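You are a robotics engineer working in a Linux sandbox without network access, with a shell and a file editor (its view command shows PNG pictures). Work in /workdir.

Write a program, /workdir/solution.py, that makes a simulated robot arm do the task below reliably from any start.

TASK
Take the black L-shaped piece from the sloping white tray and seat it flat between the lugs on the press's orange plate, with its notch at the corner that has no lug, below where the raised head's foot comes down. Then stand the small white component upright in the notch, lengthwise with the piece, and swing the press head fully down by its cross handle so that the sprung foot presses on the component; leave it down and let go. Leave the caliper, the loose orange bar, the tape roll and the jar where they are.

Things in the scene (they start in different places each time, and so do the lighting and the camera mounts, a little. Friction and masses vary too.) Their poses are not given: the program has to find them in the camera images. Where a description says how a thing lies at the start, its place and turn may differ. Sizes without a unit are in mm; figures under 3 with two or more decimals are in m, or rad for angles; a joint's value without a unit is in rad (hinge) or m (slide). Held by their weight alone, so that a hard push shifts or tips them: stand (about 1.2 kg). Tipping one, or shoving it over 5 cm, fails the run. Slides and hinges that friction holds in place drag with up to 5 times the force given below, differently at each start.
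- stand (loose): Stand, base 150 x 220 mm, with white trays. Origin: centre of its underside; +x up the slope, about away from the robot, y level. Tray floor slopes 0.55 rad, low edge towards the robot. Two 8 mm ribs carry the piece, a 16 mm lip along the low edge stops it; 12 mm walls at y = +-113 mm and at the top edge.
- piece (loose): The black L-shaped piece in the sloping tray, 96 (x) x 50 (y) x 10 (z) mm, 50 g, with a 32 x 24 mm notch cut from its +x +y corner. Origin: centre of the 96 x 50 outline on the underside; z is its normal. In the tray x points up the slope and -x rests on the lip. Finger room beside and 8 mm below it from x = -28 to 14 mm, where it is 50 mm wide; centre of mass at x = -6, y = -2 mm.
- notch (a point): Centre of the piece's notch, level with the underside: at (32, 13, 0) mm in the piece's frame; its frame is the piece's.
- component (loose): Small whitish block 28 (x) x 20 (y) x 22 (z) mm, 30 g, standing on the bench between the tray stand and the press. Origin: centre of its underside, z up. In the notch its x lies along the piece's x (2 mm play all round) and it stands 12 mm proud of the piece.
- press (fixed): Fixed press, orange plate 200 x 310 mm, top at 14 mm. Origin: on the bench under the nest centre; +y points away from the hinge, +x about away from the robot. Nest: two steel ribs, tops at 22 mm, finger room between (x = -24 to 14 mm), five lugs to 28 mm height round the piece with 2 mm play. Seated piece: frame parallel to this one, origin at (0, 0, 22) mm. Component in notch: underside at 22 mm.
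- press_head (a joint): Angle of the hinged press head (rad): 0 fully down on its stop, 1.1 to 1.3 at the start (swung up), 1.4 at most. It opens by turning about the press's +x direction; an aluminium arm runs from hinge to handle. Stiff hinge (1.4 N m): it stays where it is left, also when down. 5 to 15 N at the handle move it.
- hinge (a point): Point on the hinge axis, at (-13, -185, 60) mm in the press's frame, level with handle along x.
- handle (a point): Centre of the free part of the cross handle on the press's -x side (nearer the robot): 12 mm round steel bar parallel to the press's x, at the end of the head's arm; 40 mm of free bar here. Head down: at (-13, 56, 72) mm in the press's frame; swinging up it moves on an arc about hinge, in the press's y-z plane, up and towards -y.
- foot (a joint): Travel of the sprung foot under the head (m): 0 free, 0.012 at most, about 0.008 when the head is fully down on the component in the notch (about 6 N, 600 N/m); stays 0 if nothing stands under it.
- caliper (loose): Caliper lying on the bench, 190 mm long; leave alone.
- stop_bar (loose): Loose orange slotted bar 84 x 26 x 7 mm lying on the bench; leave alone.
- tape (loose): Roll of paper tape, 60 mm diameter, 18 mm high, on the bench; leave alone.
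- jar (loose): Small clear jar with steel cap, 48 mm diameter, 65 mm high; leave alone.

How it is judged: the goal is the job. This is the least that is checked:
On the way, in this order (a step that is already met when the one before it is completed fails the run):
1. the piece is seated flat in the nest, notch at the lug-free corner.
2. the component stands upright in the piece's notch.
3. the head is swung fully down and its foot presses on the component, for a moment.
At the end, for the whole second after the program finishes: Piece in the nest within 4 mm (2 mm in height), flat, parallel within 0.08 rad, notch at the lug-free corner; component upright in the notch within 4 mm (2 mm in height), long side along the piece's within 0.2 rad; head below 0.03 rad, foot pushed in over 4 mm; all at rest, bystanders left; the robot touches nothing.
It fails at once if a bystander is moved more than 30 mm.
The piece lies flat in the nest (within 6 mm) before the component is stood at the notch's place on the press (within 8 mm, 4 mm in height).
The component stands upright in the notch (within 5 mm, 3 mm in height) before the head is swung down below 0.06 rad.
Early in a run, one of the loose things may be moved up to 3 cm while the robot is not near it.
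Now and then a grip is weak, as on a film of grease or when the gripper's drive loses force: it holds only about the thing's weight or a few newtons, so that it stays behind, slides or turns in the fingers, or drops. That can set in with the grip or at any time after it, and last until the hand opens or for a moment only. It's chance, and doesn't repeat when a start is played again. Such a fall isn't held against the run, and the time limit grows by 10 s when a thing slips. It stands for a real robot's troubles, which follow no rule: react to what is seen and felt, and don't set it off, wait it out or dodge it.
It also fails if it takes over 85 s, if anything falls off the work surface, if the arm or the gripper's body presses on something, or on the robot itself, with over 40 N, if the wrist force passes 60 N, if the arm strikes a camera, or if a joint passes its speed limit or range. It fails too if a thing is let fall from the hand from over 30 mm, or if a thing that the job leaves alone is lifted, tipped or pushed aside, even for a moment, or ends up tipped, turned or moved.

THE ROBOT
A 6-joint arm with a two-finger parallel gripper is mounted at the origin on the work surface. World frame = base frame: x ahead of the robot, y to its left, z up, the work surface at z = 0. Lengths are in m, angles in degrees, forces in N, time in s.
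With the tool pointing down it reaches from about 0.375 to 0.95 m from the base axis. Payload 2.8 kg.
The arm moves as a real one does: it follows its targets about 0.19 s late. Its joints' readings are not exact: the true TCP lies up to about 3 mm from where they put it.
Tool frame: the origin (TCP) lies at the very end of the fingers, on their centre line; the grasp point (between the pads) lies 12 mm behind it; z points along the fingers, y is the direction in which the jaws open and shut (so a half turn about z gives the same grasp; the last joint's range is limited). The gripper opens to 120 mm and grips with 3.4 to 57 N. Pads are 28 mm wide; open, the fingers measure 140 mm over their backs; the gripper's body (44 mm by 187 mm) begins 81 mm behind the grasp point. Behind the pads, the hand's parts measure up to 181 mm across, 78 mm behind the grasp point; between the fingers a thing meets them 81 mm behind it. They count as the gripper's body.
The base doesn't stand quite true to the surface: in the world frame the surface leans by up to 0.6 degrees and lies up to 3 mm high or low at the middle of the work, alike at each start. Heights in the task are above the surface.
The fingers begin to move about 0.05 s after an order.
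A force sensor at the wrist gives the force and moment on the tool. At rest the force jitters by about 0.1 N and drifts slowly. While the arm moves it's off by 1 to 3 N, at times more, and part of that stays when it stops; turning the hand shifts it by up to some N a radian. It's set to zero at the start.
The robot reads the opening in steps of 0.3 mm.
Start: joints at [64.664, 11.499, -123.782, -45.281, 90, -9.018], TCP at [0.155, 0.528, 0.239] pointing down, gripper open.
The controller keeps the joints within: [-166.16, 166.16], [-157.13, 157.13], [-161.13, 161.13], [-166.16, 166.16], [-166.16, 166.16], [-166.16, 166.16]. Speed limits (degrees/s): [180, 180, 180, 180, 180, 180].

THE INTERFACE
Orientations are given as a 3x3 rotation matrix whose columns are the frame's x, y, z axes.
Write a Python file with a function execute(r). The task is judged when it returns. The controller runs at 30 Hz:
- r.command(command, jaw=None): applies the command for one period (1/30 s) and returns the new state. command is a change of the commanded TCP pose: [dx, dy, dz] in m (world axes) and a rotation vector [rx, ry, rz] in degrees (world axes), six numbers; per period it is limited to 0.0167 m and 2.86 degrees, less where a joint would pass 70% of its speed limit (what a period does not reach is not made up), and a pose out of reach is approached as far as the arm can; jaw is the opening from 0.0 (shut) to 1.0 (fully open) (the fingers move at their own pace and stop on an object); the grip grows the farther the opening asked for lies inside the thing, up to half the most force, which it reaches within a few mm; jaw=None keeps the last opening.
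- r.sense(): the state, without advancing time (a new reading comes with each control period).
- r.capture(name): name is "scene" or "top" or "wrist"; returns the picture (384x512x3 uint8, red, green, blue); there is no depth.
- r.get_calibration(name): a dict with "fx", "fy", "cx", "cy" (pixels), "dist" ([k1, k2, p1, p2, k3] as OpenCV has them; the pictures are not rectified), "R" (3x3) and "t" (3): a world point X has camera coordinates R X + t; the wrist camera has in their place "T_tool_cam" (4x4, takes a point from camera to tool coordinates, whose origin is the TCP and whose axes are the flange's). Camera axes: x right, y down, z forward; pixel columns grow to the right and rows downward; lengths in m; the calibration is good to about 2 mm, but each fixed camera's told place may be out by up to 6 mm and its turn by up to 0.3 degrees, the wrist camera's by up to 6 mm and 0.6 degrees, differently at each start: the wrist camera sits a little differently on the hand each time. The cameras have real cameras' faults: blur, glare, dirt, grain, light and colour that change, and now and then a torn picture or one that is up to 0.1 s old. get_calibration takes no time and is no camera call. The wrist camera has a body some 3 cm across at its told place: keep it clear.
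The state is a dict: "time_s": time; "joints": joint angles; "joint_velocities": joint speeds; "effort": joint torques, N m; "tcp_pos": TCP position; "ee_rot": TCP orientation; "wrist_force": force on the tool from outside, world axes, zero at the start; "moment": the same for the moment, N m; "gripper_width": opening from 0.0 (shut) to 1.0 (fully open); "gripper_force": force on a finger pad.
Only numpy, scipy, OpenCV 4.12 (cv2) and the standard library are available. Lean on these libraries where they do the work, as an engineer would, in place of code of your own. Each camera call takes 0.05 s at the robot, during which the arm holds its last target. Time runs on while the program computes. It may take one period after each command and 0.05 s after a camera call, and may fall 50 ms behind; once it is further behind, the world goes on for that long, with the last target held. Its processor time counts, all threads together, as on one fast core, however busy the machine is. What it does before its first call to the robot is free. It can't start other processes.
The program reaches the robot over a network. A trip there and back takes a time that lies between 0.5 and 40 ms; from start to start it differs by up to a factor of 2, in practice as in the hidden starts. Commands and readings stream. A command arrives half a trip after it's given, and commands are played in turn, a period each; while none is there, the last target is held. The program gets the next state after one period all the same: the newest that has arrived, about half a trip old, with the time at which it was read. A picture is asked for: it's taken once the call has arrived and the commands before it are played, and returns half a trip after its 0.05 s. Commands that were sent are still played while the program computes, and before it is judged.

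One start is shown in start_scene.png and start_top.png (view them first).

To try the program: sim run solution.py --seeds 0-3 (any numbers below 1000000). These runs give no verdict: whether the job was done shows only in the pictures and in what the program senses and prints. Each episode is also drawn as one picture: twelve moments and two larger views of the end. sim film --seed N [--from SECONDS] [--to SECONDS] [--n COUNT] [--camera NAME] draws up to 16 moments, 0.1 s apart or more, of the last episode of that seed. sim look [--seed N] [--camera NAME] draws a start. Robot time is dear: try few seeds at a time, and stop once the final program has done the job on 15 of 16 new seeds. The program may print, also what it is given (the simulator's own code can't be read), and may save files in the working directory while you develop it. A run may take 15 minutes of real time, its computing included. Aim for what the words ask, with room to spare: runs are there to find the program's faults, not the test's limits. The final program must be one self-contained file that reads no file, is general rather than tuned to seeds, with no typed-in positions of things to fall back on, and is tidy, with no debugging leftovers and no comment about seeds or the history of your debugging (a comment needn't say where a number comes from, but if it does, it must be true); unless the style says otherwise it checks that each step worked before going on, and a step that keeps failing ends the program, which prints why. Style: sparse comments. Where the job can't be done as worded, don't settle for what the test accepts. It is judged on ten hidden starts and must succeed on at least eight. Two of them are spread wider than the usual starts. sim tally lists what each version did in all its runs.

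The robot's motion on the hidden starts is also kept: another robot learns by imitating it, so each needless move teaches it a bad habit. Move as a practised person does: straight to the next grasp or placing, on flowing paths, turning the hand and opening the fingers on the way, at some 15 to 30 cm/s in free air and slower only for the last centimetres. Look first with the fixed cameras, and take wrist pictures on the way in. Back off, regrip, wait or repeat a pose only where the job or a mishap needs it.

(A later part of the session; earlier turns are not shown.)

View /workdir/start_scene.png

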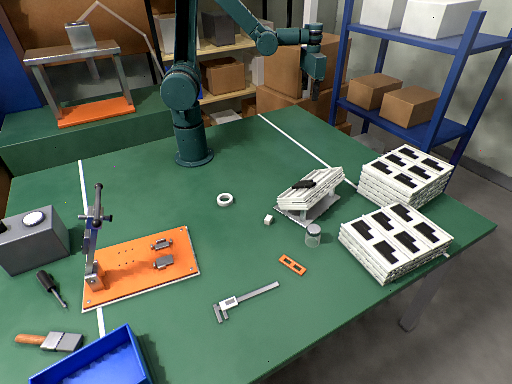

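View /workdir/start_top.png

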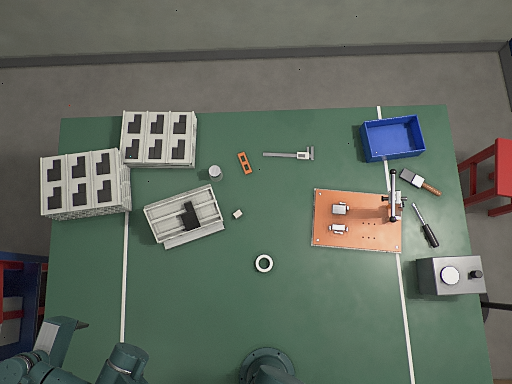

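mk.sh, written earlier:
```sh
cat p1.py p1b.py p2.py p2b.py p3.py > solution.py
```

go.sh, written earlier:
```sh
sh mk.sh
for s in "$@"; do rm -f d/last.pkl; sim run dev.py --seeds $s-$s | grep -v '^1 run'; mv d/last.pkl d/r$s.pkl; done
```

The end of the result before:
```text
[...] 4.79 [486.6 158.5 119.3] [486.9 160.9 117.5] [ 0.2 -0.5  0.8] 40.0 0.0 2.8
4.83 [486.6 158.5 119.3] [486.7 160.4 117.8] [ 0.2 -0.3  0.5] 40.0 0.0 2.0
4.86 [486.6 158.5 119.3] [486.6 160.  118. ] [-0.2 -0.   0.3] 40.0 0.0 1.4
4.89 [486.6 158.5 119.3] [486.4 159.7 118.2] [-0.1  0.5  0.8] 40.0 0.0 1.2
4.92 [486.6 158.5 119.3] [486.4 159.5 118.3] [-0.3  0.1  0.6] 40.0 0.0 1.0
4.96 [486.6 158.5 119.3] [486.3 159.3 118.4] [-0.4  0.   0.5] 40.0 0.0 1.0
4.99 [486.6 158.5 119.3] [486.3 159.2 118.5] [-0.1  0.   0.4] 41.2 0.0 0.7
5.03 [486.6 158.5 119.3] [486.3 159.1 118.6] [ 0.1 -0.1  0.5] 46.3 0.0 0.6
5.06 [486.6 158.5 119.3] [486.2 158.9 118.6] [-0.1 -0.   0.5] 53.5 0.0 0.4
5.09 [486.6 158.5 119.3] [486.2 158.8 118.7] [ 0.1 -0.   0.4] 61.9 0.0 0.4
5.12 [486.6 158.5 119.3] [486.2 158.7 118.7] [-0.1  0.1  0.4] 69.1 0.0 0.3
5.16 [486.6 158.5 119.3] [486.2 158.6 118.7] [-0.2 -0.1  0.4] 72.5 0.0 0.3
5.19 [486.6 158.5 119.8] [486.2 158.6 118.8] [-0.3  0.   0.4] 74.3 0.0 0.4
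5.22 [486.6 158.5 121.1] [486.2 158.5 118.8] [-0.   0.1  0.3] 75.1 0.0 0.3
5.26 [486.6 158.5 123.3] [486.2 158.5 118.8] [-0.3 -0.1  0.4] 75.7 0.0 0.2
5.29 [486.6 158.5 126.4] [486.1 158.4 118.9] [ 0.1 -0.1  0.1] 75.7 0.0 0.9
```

```bash
cd /workdir; python3 - <<'E'
import pickle,numpy as np
for s in (9,11,10,6):
    log=pickle.load(open(f'd/r{s}.pkl','rb'))[0];V=np.array([abs(l[2]['joint_velocities']) for l in log]);print(s,V.max(0).round(),[round(log[i][2]['time_s'],1) for i in V.argmax(0)])
from ed import rep
rep('p1b.py',"TRAY_LEVEL = 91","TRAY_LEVEL = 92",
"""PIECE_DARK = loop(raised(PIECE, PIECE_HEIGHT), -GREY, 4 * MM)
PIECE_NEUTRAL = loop(raised(PIECE, PIECE_HEIGHT), NEUTRAL, 3 * MM)""",
"""PIECE_TOP = raised(PIECE - 0.6 * MM * np.sign(PIECE), PIECE_HEIGHT)   # it looks this much smaller
PIECE_DARK = loop(PIECE_TOP, -GREY, 4 * MM)
PIECE_NEUTRAL = loop(PIECE_TOP, NEUTRAL, 3 * MM)""")
rep('p3.py',
"piece_edges, 1.5 * MM, (8, 4, 2))","piece_edges, 0.4 * MM, (8, 4, 2))",
"piece_top_edges, MM, (12","piece_top_edges, 0.4 * MM, (12",
"""        # Against the white tray the piece looks slightly too small, and so too far.
        return at_height(view, piece, PIECE_HEIGHT, piece[2, 3] + MM), quality""","        return piece, quality",
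"spread = [2 * MM, 0.3 * MM, MM, 0.003, 0.015, 0.003]","spread = [2 * MM, 0.3 * MM, 0.4 * MM, 0.003, 0.015, 0.003]",
"""            self.held_width = None
            raise Mishap("it slipped""","""            self.held_width, self.lost_at = None, self.tool[:3, 3]
            raise Mishap("it slipped""",
"""        self.held_width = None
        self.forces""","""        self.held_width = None
        self.lost_at = None
        self.forces""",
"TURN_RATE = 65","TURN_RATE = 58",
("    def is_seated","    def seat_piece"),'''    def is_seated(self, piece):
        return np.all(np.abs(offset(self.press @ SEAT, piece))
                      < [4 * MM, 3.3 * MM, 3.5 * MM, 0.06, 0.05, 0.07])

    def between_lugs(self, piece):
        """The nearest pose that the nest allows."""
        x, y, _, _, _, yaw = offset(self.press @ SEAT, piece)
        return self.press @ SEAT @ frame(*np.clip([x, y], -2 * MM, 2 * MM), 0, np.clip(yaw, -0.03, 0.03))

''',
("    def place_piece","    def put_back"),'''    def place_piece(self):
        arm = self.arm
        via = [arm.target[:3, 3] + 85 * MM * self.piece[:3, 2], self.press[:3, 3] + self.on_press(0, 125, 130)]
        from_press = self.over_press(self.piece)
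        for _ in range(2):
            hover = shifted(self.press @ SEAT @ inv(self.held), self.on_press(0, 35, 32))
            arm.move(hover, [arm.target[:3, 3] + 35 * MM * UP] if from_press else via, turn=(0.12, 0.9))
            arm.settle()
            self.press = self.look(self.see_nest, "the nest", 0.35)
            # Coming in from the side, the arm runs on a little.
            goal = shifted(self.press @ SEAT @ inv(self.held), self.on_press(0, 0.6, 0))
            arm.reach(shifted(goal, 10 * MM * UP), [goal[:3, 3] + 24 * MM * UP], 0.12, CREEP)
            left = arm.lower(goal, 4.5 * MM)
            print("piece left", round(left / MM, 1))
            on_lug = left > 3.8 * MM
            if not on_lug:
                break
            from_press = True
        self.piece = arm.tool @ self.held
        arm.release(70 * MM)

        spread = [1.5 * MM, 1.5 * MM, MM, 0.01, 0.01, 0.02]
        seen, quality = fit([self.wrist_view()], self.press @ SEAT, piece_top_edges, spread, (5, 3, 2))
        print("seated", offset(self.press @ SEAT, seen) / MM, round(quality, 2), "put", offset(self.press @ SEAT, self.piece)[:2] / MM)
        if on_lug or quality < 0.6 or not self.is_seated(seen):
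            raise Mishap("the piece does not lie between the lugs")
        self.piece = self.between_lugs(self.piece)

''',
("    def put_back","        view, ground = self.survey_from_above()"),'''    def put_back(self, opening):
        """Open the hand, first setting down whatever it still holds. Returns where that was."""
        arm = self.arm
        arm.settle()
        if arm.held_width:
            arm.lower(shifted(arm.target, -0.1 * UP), 0.0)
        place = arm.tool[:3, 3] if arm.lost_at is None else arm.lost_at
        arm.lost_at = None
        arm.release(opening)
        return place

    def recover_piece(self):
        arm = self.arm
        place = self.put_back(85 * MM)
        grasp = self.piece_grasp()
        if norm(place - grasp[:3, 3]) < 45 * MM and not (self.disturbed or self.over_press(grasp)):
            hover = backed_off(grasp, 70 * MM)
            arm.move(hover, [backed_off(arm.target, 20 * MM)[:3, 3]])
            arm.settle()
            piece, quality = self.see_piece(self.wrist_view())
            if quality > 0.75:
                self.piece = piece
                return False
''',
"view, ground = self.survey_from_above()\n        yaws","view, ground = self.survey_from_above(place)\n        yaws",
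"""        self.put_back(44 * MM)
        view, ground = self.survey_from_above()""","""        view, ground = self.survey_from_above(self.put_back(44 * MM))""",
"def survey_from_above(self):","def survey_from_above(self, here):",
"""        here = arm.tool[:3, 3]
        near_tray""","        near_tray",
"""        self.piece = piece
        return quality > 0.7 and self.is_seated(piece)""","""        seated = quality > 0.7 and self.is_seated(piece)
        self.piece = self.between_lugs(piece) if seated else piece
        return seated""",
"def plan_block(self, view, yaw):","def plan_block(self, view, yaw, room):",
"800 * max(15 * MM - gap, 0)","800 * max(room - gap, 0)",
"yaw_of(self.press))\n        else","yaw_of(self.press), 20 * MM)\n        else",
"self.top, yaw_of(self.press))","self.top, yaw_of(self.press), 20 * MM)",
"hand_angles(arm.target)[0])","hand_angles(arm.target)[0], 10 * MM)",
("    def see_notch","    def in_notch"),'''    def see_held_block(self, view):
        turn = frame(yaw=self.across)
        expected = view.tool @ self.held @ inv(turn)
        spread = [0.2 * MM, 3 * MM] if self.across else [3 * MM, 0.2 * MM]
        block, quality = fit([view], expected, block_top_edges, spread + [0.3 * MM] + [0.002] * 3, (8, 3, 2))
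        print("held block", offset(expected, block) / MM, round(quality, 2))
        if quality > 0.6:
            self.held = inv(view.tool) @ block @ turn

''',
("        piece = self.look(self.see_notch","        arm.reach(shifted(goal, 8"),'''        self.see_held_block(self.wrist_view())
        goal = shifted(self.piece @ NOTCH @ turn @ inv(self.held), self.on_press(0, 0.5, 0))
''',
"""        arm.settle()
        self.see_held_block""","""        self.see_held_block""",
"for _ in range(150):\n            speed","for _ in range(250):\n            speed",
)
E
cat > inject.py <<'E'
# dev only: loosen the jaws for a moment, DELAY s after the Nth grip
import os
N,DELAY=map(float,open('/workdir/inj.txt').read().split())
st=dict(n=0,t=None,done=False);g0=S.Arm.grip;c0=R.command
def grip(self,w):
    g0(self,w);st['n']+=1
    if st['n']==N: st['t']=self.state['time_s']+DELAY;st['w']=w
def command(c,jaw=None):
    t=R.sense()['time_s']
    if st['t'] and not st['done'] and t>st['t']:
        jaw=(st['w']+.002)/.12
        if t>st['t']+.2: st['done']=True;jaw=(st['w']-.01)/.12
    return c0(c,jaw)
S.Arm.grip=grip;R.command=command
E
echo 1 1.05 > inj.txt; sh go.sh 3; echo 2 0.85 > inj.txt; sh go.sh 4; echo 3 1.9 > inj.txt; sh go.sh 5; python3 pk.py 3 4 5
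```

```text
9 [ 36.  72.  32. 125.  53.  96.] [11.5, 5.7, 6.1, 6.0, 18.1, 16.9]
11 [43. 68. 31. 77. 21. 91.] [4.5, 16.9, 12.7, 17.0, 10.4, 13.8]
10 [ 45.  64.  37. 102.  22.  86.] [4.7, 2.0, 1.4, 5.0, 17.8, 9.7]
6 [45. 60. 35. 85. 28. 51.] [4.6, 1.9, 1.1, 1.8, 1.8, 12.5]
seed 3: ran (29.26 s, 0.34 s of it while the program computed)
  peaks (forces smoothed over 0.04 s; joint_speed as a share of its limit): {'wrist_N': 26.32, 'joint_speed': 0.46}
  printed:
    Try 1 to seat the piece: it slipped out of the fingers.
    refound [  8.2 214.6   0.6   0.3  -0.5  -9.3] 0.81
    piece left -0.7
    seated [ 0.5  0.5 -1.4 -2.6 -3.7  1.2] 0.72 put [ 0.3 -0. ]
    plan [(0.3, 0, 41, 0.0), (3.4, 4, 91, 0.0)]
    plan [(0.1, 0, 38, 0.0), (0.6, 1, 26, 0.0)]
    held block [ 0.6 -0.   0.  -0.   0.  -0.1] 1.0
    block left -0.3
    block in [-0.7  0.  -0.  -0.  -0.   5.4] 0.85
    swing drag 5.9 push 16.4 el 0.023 give [2.1 3.  2.5] slack 0
    down -2.5
seed 3 drawn, picture: /workdir/pics/film_31_3.png
seed 4: ran (37.48 s, 0.38 s of it while the program computed)
  peaks (forces smoothed over 0.04 s; joint_speed as a share of its limit): {'wrist_N': 28.6, 'joint_speed': 0.57}
  printed:
    piece left -0.4
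    seated [ 0.9  0.8 -0.3 -1.9  0.5  2.7] 0.78 put [0.4 0.2]
    plan [(1.5, 0, 130, 0.0), (2.0, 1, 168, 0.0)]
    plan [(0.7, 0, 153, 0.0), (1.2, 1, 190, 0.0)]
    Try 1 to stand the component in the notch: it slipped out of the fingers.
    refound [  61.   114.4    0.4    3.3   -0.3 -271.1] 1.0
    plan [(3.1, 4, 131, 0.01), (3.6, 5, 97, 0.01)]
    plan [(1.9, 4, 132, 0.0), (2.4, 5, 99, 0.0)]
    held block [ 0.   0.9  0.  -0.  -0.   0. ] 1.0
    block left 9.3
    block in [-3.   2.4 -0.  -0.  -0.  37.6] 0.92
    Try 2 to stand the component in the notch: the component does not stand in the notch.
    refound [29.1 16.7 22.1  3.2 -0.9 84.4] 1.0
    plan [(0.2, 0, 168, 0.0), (0.7, 1, 172, 0.0)]
    plan [(0.1, 0, 167, 0.0), (0.6, 1, 171, 0.0)]
    held block [-0.1 -0.   0.  -0.   0.  -0. ] 0.94
    block left 0.1
    block in [ 0.4 -0.6  0.   0.   0.  -9.1] 0.92
    swing drag 5.6 push 17.4 el 0.025 give [3.8 3.5 2.7] slack 0
    down -1.7
seed 4 drawn, picture: /workdir/pics/film_32_4.png
seed 5: ran (27.17 s, 0.2 s of it while the program computed)
  peaks (forces smoothed over 0.04 s; joint_speed as a share of its limit): {'wrist_N': 25.53, 'joint_speed': 0.38}
  printed:
    piece left -1.2
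    seated [ 1.9  0.2  0.7  0.6 -1.  -1.1] 0.67 put [ 0.3 -0.1]
    plan [(1.0, 0, 35, 0.0), (3.3, 1, 18, 0.0)]
    plan [(0.6, 0, 40, 0.0), (1.1, 1, 18, 0.0)]
    held block [ 0.5  0.  -0.   0.  -0.   0.1] 1.0
    block left -0.2
    block in [ 1.  -0.1  0.  -0.   0.  24.2] 0.79
    swing drag 4.3 push 1.4 el 0.250 give [0.4 1.7 2.1] slack 7
    down 34.2
    Try 1 to swing the head down: the head is not fully down.
    swing drag 3.8 push 14.2 el 0.041 give [1.1 2.6 0.3] slack 0
    down -2.4
seed 5 drawn, picture: /workdir/pics/film_33_5.png
3 [(13.6, 10), (19.0, 9), (23.0, 18), (25.1, 12), (26.7, 28)] j3 min -150.0 j4 -136.0
4 [(19.5, 17), (31.2, 25), (33.4, 16), (34.9, 31)] j3 min -154.0 j4 -146.0
5 [(8.3, 9), (18.4, 23), (19.9, 12), (22.9, 13), (24.6, 27)] j3 min -144.0 j4 -128.0
```

```bash
cd /workdir; cat > t.py <<'E'
from off import *
j,view,fits,pics=load(4)
P0=[f for f in fits if f[1]=='see_nest'][-1][3]
for f in [f for f in fits if f[1]=='see_held_block']:
    v=view(f[0]);v.hide(P0@SEAT,np.vstack([raised(PIECE,0),raised(PIECE,.01)]),2);v.hide(f[3],cuboid(-14,14,-10,10,0,22))
    P,q=fit([v],P0,lambda e:PRESS_EDGES,[3 * MM, 3 * MM, .3 * MM, 0.1 * DEG, 0.1 * DEG, .5 * DEG],(6,3,2));print(offset(P0,P)*1e3,q,hand_angles(v.tool)/DEG)
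E
python3 t.py; python3 show.py 4:3,4,5,6,7,8,9 3:2,3
```

View /workdir/a.png

```text
[  1.1  -1.6  -0.1  -0.3   0.1 -14.3] 0.5660377358490566 [87.3 12.8 -0.4]
[-0.6 -0.1  0.  -0.2  0.1 -1.1] 0.7735849056603774 [-0.8 13.  -0.1]
```

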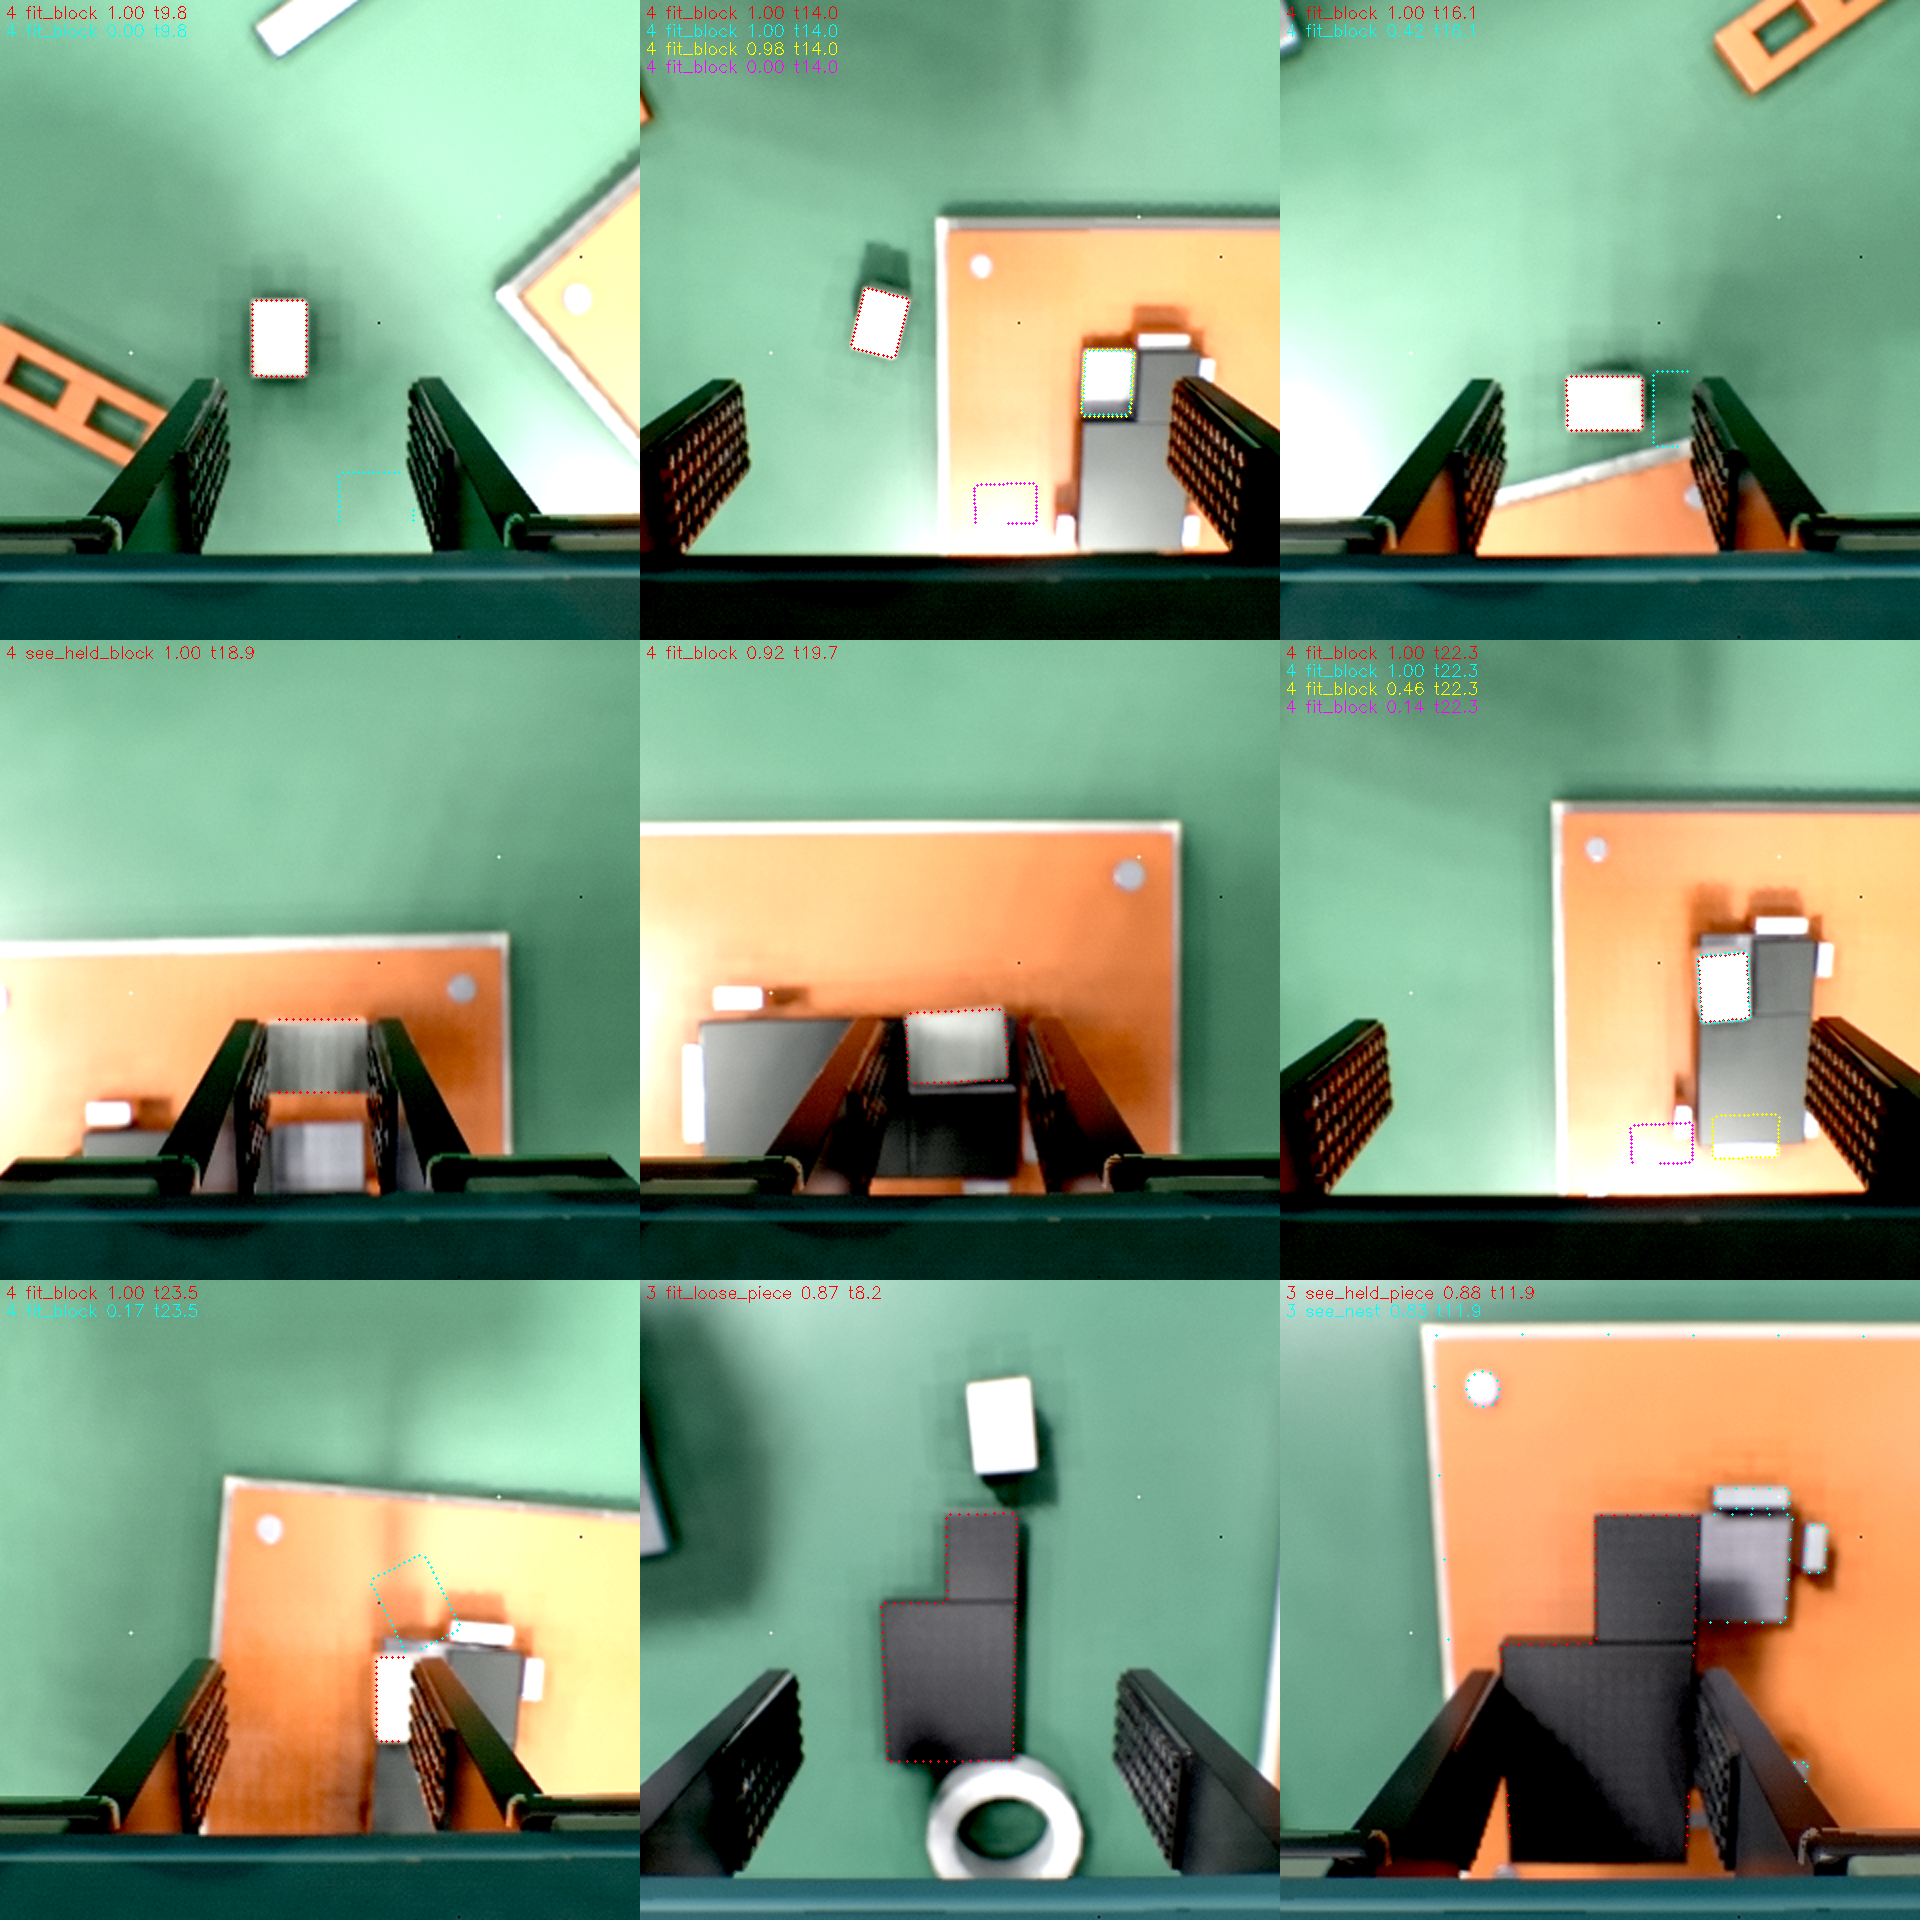

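```bash
cd /workdir; rm inject.py.off 2>/dev/null; mv inject.py inject.py.off; python3 - <<'E'
from ed import rep
rep('p3.py',
("    def see_held_block","    def in_notch"),'''    def see_notch(self, view):
        """The notch and the held block in one picture, so that their errors cancel."""
        turn = frame(yaw=self.across)
        spread = [0.2 * MM, 3 * MM] if self.across else [3 * MM, 0.2 * MM]
        block, quality = fit([view], view.tool @ self.held @ inv(turn), block_top_edges,
                             spread + [0.3 * MM] + [0.002] * 3, (8, 3, 2))
        print("held block", offset(view.tool @ self.held @ inv(turn), block) / MM, round(quality, 2))
        if quality > 0.6:
            self.held = inv(view.tool) @ block @ turn
        view.hide(block, cuboid(-14, 14, -10, 10, 0, 22))
        view.hide(self.piece, np.vstack([raised(PIECE, 0), PIECE_TOP]), 2)
        spread = [2 * MM, 2 * MM, 0.2 * MM, 1e-6, 1e-6, 0.002]
        press, quality = fit([view], self.press, lambda eye: PRESS_EDGES, spread, (5, 3, 2))
        print("press again", offset(self.press, press)[:2] / MM, round(quality, 2))
        return press @ inv(self.press) @ self.piece @ NOTCH, quality

''',
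("    def in_notch","    def insert_block"),'''    @staticmethod
    def stands_in(notch, block):
        x, y, z, _, _, yaw = offset(notch, block)
        return np.hypot(x, y) < 3.2 * MM and abs(z) < 3 * MM and abs(wrap(yaw, np.pi)) < 0.15

''',
("        self.see_held_block(self.wrist_view())","    def recover_block"),'''        arm.settle()
        notch = self.look(self.see_notch, "the notch", 0.4, self.piece @ NOTCH)
        # If it catches on the piece, try again nearer the notch's open corner.
        for x, y in ((0, 0.5), (1.6, 1.8)):
            goal = shifted(notch @ turn @ inv(self.held), self.on_press(x, y, 0))
            arm.reach(shifted(goal, 12 * MM * UP), [goal[:3, 3] + 20 * MM * UP], 0.1, CREEP)
            left = arm.lower(goal, 4 * MM)
            print("block left", round(left / MM, 1))
            if left < 6 * MM:
                break
        arm.release(arm.held_width + 12 * MM)

        self.block, quality = self.fit_block(self.wrist_view(), notch)
        print("block in", offset(notch, self.block) / MM, round(quality, 2))
        if left > 4 * MM or quality < 0.5 or not self.stands_in(notch, self.block):
            raise Mishap("the component does not stand in the notch")

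''',
("                    # The bare rib","        if quality >= 0.6:"),'''                    # The bare rib in the notch has much the block's size and colour.
                    on_rib = at_height(view, block, BLOCK_HEIGHT, notch[2, 3] - BLOCK_HEIGHT)
                    from_bare = norm(on_rib[:2, 3] - notch[:2, 3])
                    if from_bare > 3.5 * MM:
                        found.append((block, quality - 0.15 * (from_bare < 12 * MM)))
        block, quality = best(found + [(None, 0.0)])
''',
"self.in_notch(block)","self.stands_in(notch, block)",
"        arm.step(opening=50 * MM)\n","",
"""            arm.move(hover, via, turn=(0.1, 0.9))
            arm.step(opening=42 * MM)
""","""            arm.move(hover, via, turn=(0.1, 0.9), opening=42 * MM)
""",
"""[here + self.on_press(0, 15, 45), here + self.on_press(0, 110, 130),
                   hover[:3, 3] + self.on_press(0, 140, 40)]""","""[here + self.on_press(0, 25, 50), here + self.on_press(0, 85, 80),
                   hover[:3, 3] + self.on_press(0, 130, 15)]""",
)
E
sh mk.sh; cat > t.py <<'E'
from off import *
j,view,fits,pics=load(4)
P0=[f for f in fits if f[1]=='see_nest'][-1][3];notch=P0@SEAT@NOTCH
for f in [f for f in fits if f[1]=='fit_block' and f[4]>.8]:
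    v=view(f[0]);b=at_height(v,f[3],.022,notch[2,3]-.022);print(f[0],offset(notch,f[3])[:3]*1e3,offset(notch,b)[:2]*1e3,f[4])
E
python3 t.py
for s in $(seq 12 41); do sim run probe.py --seeds $s-$s >/dev/null; mv d/p0_* d/s$s.pkl; done
sed -i 's/from core import/from solution import/; s/b,q3=find_block(top,sc,tr,P)/b=find_blocks(top,sc,tr,P)[0];q3=0/' tc.py; python3 tc.py $(seq 12 26); cp a.png b.png;  python3 tc.py $(seq 27 41)
```

View /workdir/b.png

View /workdir/a.png

```text
7 [119.3 151.8 -21.3] [119.3 151.8] 1.0
8 [ 29.  101.4 -21.6] [ 29.  101.4] 1.0
8 [ 29.  101.4 -21.6] [ 29.  101.4] 1.0
8 [7.4 4.2 0.1] [ 0.7 -1. ] 1.0
8 [10.3  6.5 10.1] [ 0.5 -1. ] 0.9791666666666666
9 [ 30.4 100.  -21.5] [30.4 99.9] 1.0
11 [-2.6  2.5 -0. ] [-2.9  0.1] 0.9166666666666666
12 [-2.9  3.7  0.1] [-8.2 -0.6] 1.0
12 [-0.4  5.7 10.1] [-8.2 -0.6] 1.0
12 [-2.9  3.7  0.1] [-8.2 -0.6] 1.0
12 [-0.4  5.7 10.1] [-8.2 -0.6] 1.0
13 [-3.3  3.9  0.1] [-6.1  0.7] 1.0
15 [ 0.8 -0.4  0. ] [-2.1 -0.3] 0.9166666666666666
12 [-1.67  2.03  3.88] [-0.02  0.23 -0.06] 0.95 0.97 0.52 0.00 [ 467. -133.   -1.] [415. 402.  10.] [626.  34. -62.] 1.18 [27. 53. 72. 31. 31.]
13 [-4.24 -0.43  2.52] [-0.35 -0.2  -0.16] 0.95 0.93 0.40 0.00 [ 576. -106.   -1.] [776. 442.  -5.] [691.  65.  33.] 1.23 [20. 44. 68. 32. 33.]
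14 [-3.8  -1.92  0.34] [-0.2   0.32  0.04] 0.91 0.96 0.71 0.00 [ 555. -134.    1.] [442. 211.  26.] [647.  17.  46.] 1.17 [18. 44. 65. 32. 34.]
15 [3.63 2.   3.3 ] [0.34 0.14 0.1 ] 0.94 1.00 0.79 0.00 [467. -86.   8.] [544. 245.   7.] [629.  34.  49.] 1.19 [20. 45. 69. 31. 31.]
16 [-0.15 -2.44  2.07] [ 0.08 -0.21 -0.14] 0.98 0.97 0.57 0.00 [ 480. -122.   10.] [389. 351.  14.] [400. 152. -19.] 1.22 [21. 45. 65. 31. 32.]
17 [-0.52  3.43  4.27] [-0.05 -0.15 -0.34] 1.00 0.96 0.89 0.00 [ 429. -138.   -9.] [403. 223.  14.] [647.   5.  -4.] 1.23 [17. 45. 62. 30. 29.]
18 [-2.62 -3.12  2.94] [-0.03 -0.02 -0.22] 0.96 0.86 0.77 0.00 [ 423. -257.   -9.] [463. 356.   8.] [498. -56.  71.] 1.25 [17. 39. 64. 28. 30.]
19 [ 1.04 -1.25 -0.18] [-0.38  0.06 -0.39] 1.00 0.94 0.71 0.00 [ 507. -183.    3.] [400. 413.   8.] [625. -33. -62.] 1.19 [17. 41. 59. 27. 30.]
20 [-2.05  1.45  1.96] [0.26 0.13 0.21] 0.99 0.92 0.99 0.00 [ 504. -184.    7.] [470. 261.  18.] [589. -24.  -1.] 1.25 [15. 36. 52. 27. 29.]
21 [-1.27  2.47  1.87] [-0.02 -0.24 -0.03] 1.00 0.98 0.66 0.00 [ 503. -114.    4.] [552. 223.   7.] [662.  -4.  20.] 1.16 [15. 41. 57. 29. 29.]
22 [-2.42 -0.89 -2.32] [-0.21  0.05  0.22] 0.95 0.96 0.68 0.00 [ 541. -155.    6.] [501. 307.  21.] [611.  23. -25.] 1.18 [17. 40. 60. 29. 30.]
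23 [-2.24 -0.88  3.88] [ 0.14 -0.06 -0.26] 0.93 0.93 0.76 0.00 [ 385. -175.   -2.] [577. 293.   8.] [590. -22.   2.] 1.22 [17. 41. 60. 30. 31.]
24 [ 2.39  5.7  -0.85] [-0.17  0.23  0.26] 0.96 0.90 0.86 0.00 [ 489. -253.    3.] [404. 370.  17.] [528. 146. -12.] 1.12 [16. 41. 62. 35. 38.]
25 [ 1.6  -2.13 -0.  ] [-0.29  0.29  0.32] 0.91 0.99 0.77 0.00 [ 421. -133.    1.] [441. 326.  15.] [436.  23. -70.] 1.20 [20. 44. 57. 28. 37.]
26 [-0.96 -3.1   0.12] [ 0.17  0.17 -0.22] 1.00 0.92 0.83 0.00 [ 578. -194.   -4.] [393. 175.  22.] [523. -44. -45.] 1.19 [19. 47. 61. 28. 30.]
27 [-4.72  1.35 -2.01] [-0.3  -0.21 -0.02] 0.95 0.97 0.72 0.00 [ 430. -140.   -3.] [487. 335.  13.] [616. 125.  27.] 1.25 [27. 50. 69. 31. 30.]
28 [ 1.08  3.22 -1.26] [-0.43 -0.05 -0.02] 0.91 0.95 0.69 0.00 [ 612. -135.   -3.] [433. 414.   7.] [617. 156. -71.] 1.16 [22. 43. 62. 29. 31.]
29 [-1.96 -2.77  1.67] [-0.08  0.05  0.48] 0.96 0.94 0.69 0.00 [ 434. -176.   -6.] [505. 189.  12.] [591.  24. -74.] 1.28 [19. 47. 74. 33. 33.]
30 [-2.45 -2.59 -2.97] [-0.52  0.3   0.1 ] 0.97 0.95 0.18 0.00 [ 505. -220.    6.] [717. 620.   0.] [473.  12. -86.] 1.20 [19. 44. 61. 31. 36.]
31 [-5.48  3.93  1.2 ] [ 0.   -0.25 -0.4 ] 1.00 0.95 0.96 0.00 [ 421. -170.   -7.] [483. 335.  16.] [615.  57. -73.] 1.16 [20. 47. 60. 30. 31.]
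32 [-1.87  1.14  2.36] [ 0.06  0.3  -0.39] 0.95 0.91 0.61 0.00 [ 446. -165.    1.] [563. 285.  13.] [718.  31.   5.] 1.20 [17. 50. 66. 33. 31.]
33 [-2.52  6.07  0.53] [-0.19  0.22 -0.36] 1.00 0.91 0.80 0.00 [ 500. -161.    6.] [420. 397.  11.] [439.  86.  29.] 1.28 [18. 41. 61. 30. 32.]
34 [ 1.29 -2.66 -0.23] [-0.1  -0.22  0.04] 0.89 0.93 0.71 0.00 [ 442. -202.   11.] [405. 339.  21.] [461. 116.  77.] 1.26 [22. 47. 71. 29. 31.]
35 [-3.17 -1.43 -4.92] [-0.12  0.25  0.42] 0.98 0.91 0.32 0.00 [ 526. -172.   -9.] [627. 616.  -4.] [640.  22. -72.] 1.10 [18. 44. 61. 36. 38.]
36 [-4.59  1.19 -2.43] [-0.57  0.27  0.07] 0.93 0.96 0.65 0.00 [ 500. -119.   -4.] [387. 221.  15.] [636.  15. -71.] 1.14 [21. 47. 65. 30. 40.]
37 [-0.06 -0.33 -4.03] [-0.41 -0.06 -0.05] 0.90 0.88 0.62 0.00 [ 553. -201.   -6.] [485. 373.  22.] [471.  65.  18.] 1.18 [18. 45. 59. 29. 31.]
38 [-3.1  -1.88  0.76] [-0.02  0.11 -0.26] 0.95 0.96 0.72 0.00 [ 413. -261.    1.] [480. 174.  21.] [500. -48. -78.] 1.17 [17. 42. 62. 31. 38.]
39 [-3.94  3.42  0.25] [ 0.02 -0.02  0.14] 0.97 0.97 0.73 0.00 [ 486. -127.    0.] [505. 213.  13.] [683. -33. -45.] 1.22 [19. 47. 61. 31. 32.]
40 [ 2.12  2.16 -4.81] [0.27 0.18 0.37] 0.96 0.93 0.90 0.00 [ 522. -189.   -3.] [501. 253.   7.] [534. -13.  71.] 1.14 [19. 45. 71. 33. 35.]
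41 [-0.94  3.96  4.7 ] [ 0.37 -0.23 -0.09] 0.98 0.94 0.76 0.00 [ 463. -114.   10.] [473. 382.  25.] [630.  50.  26.] 1.30 [18. 44. 63. 35. 35.]
```

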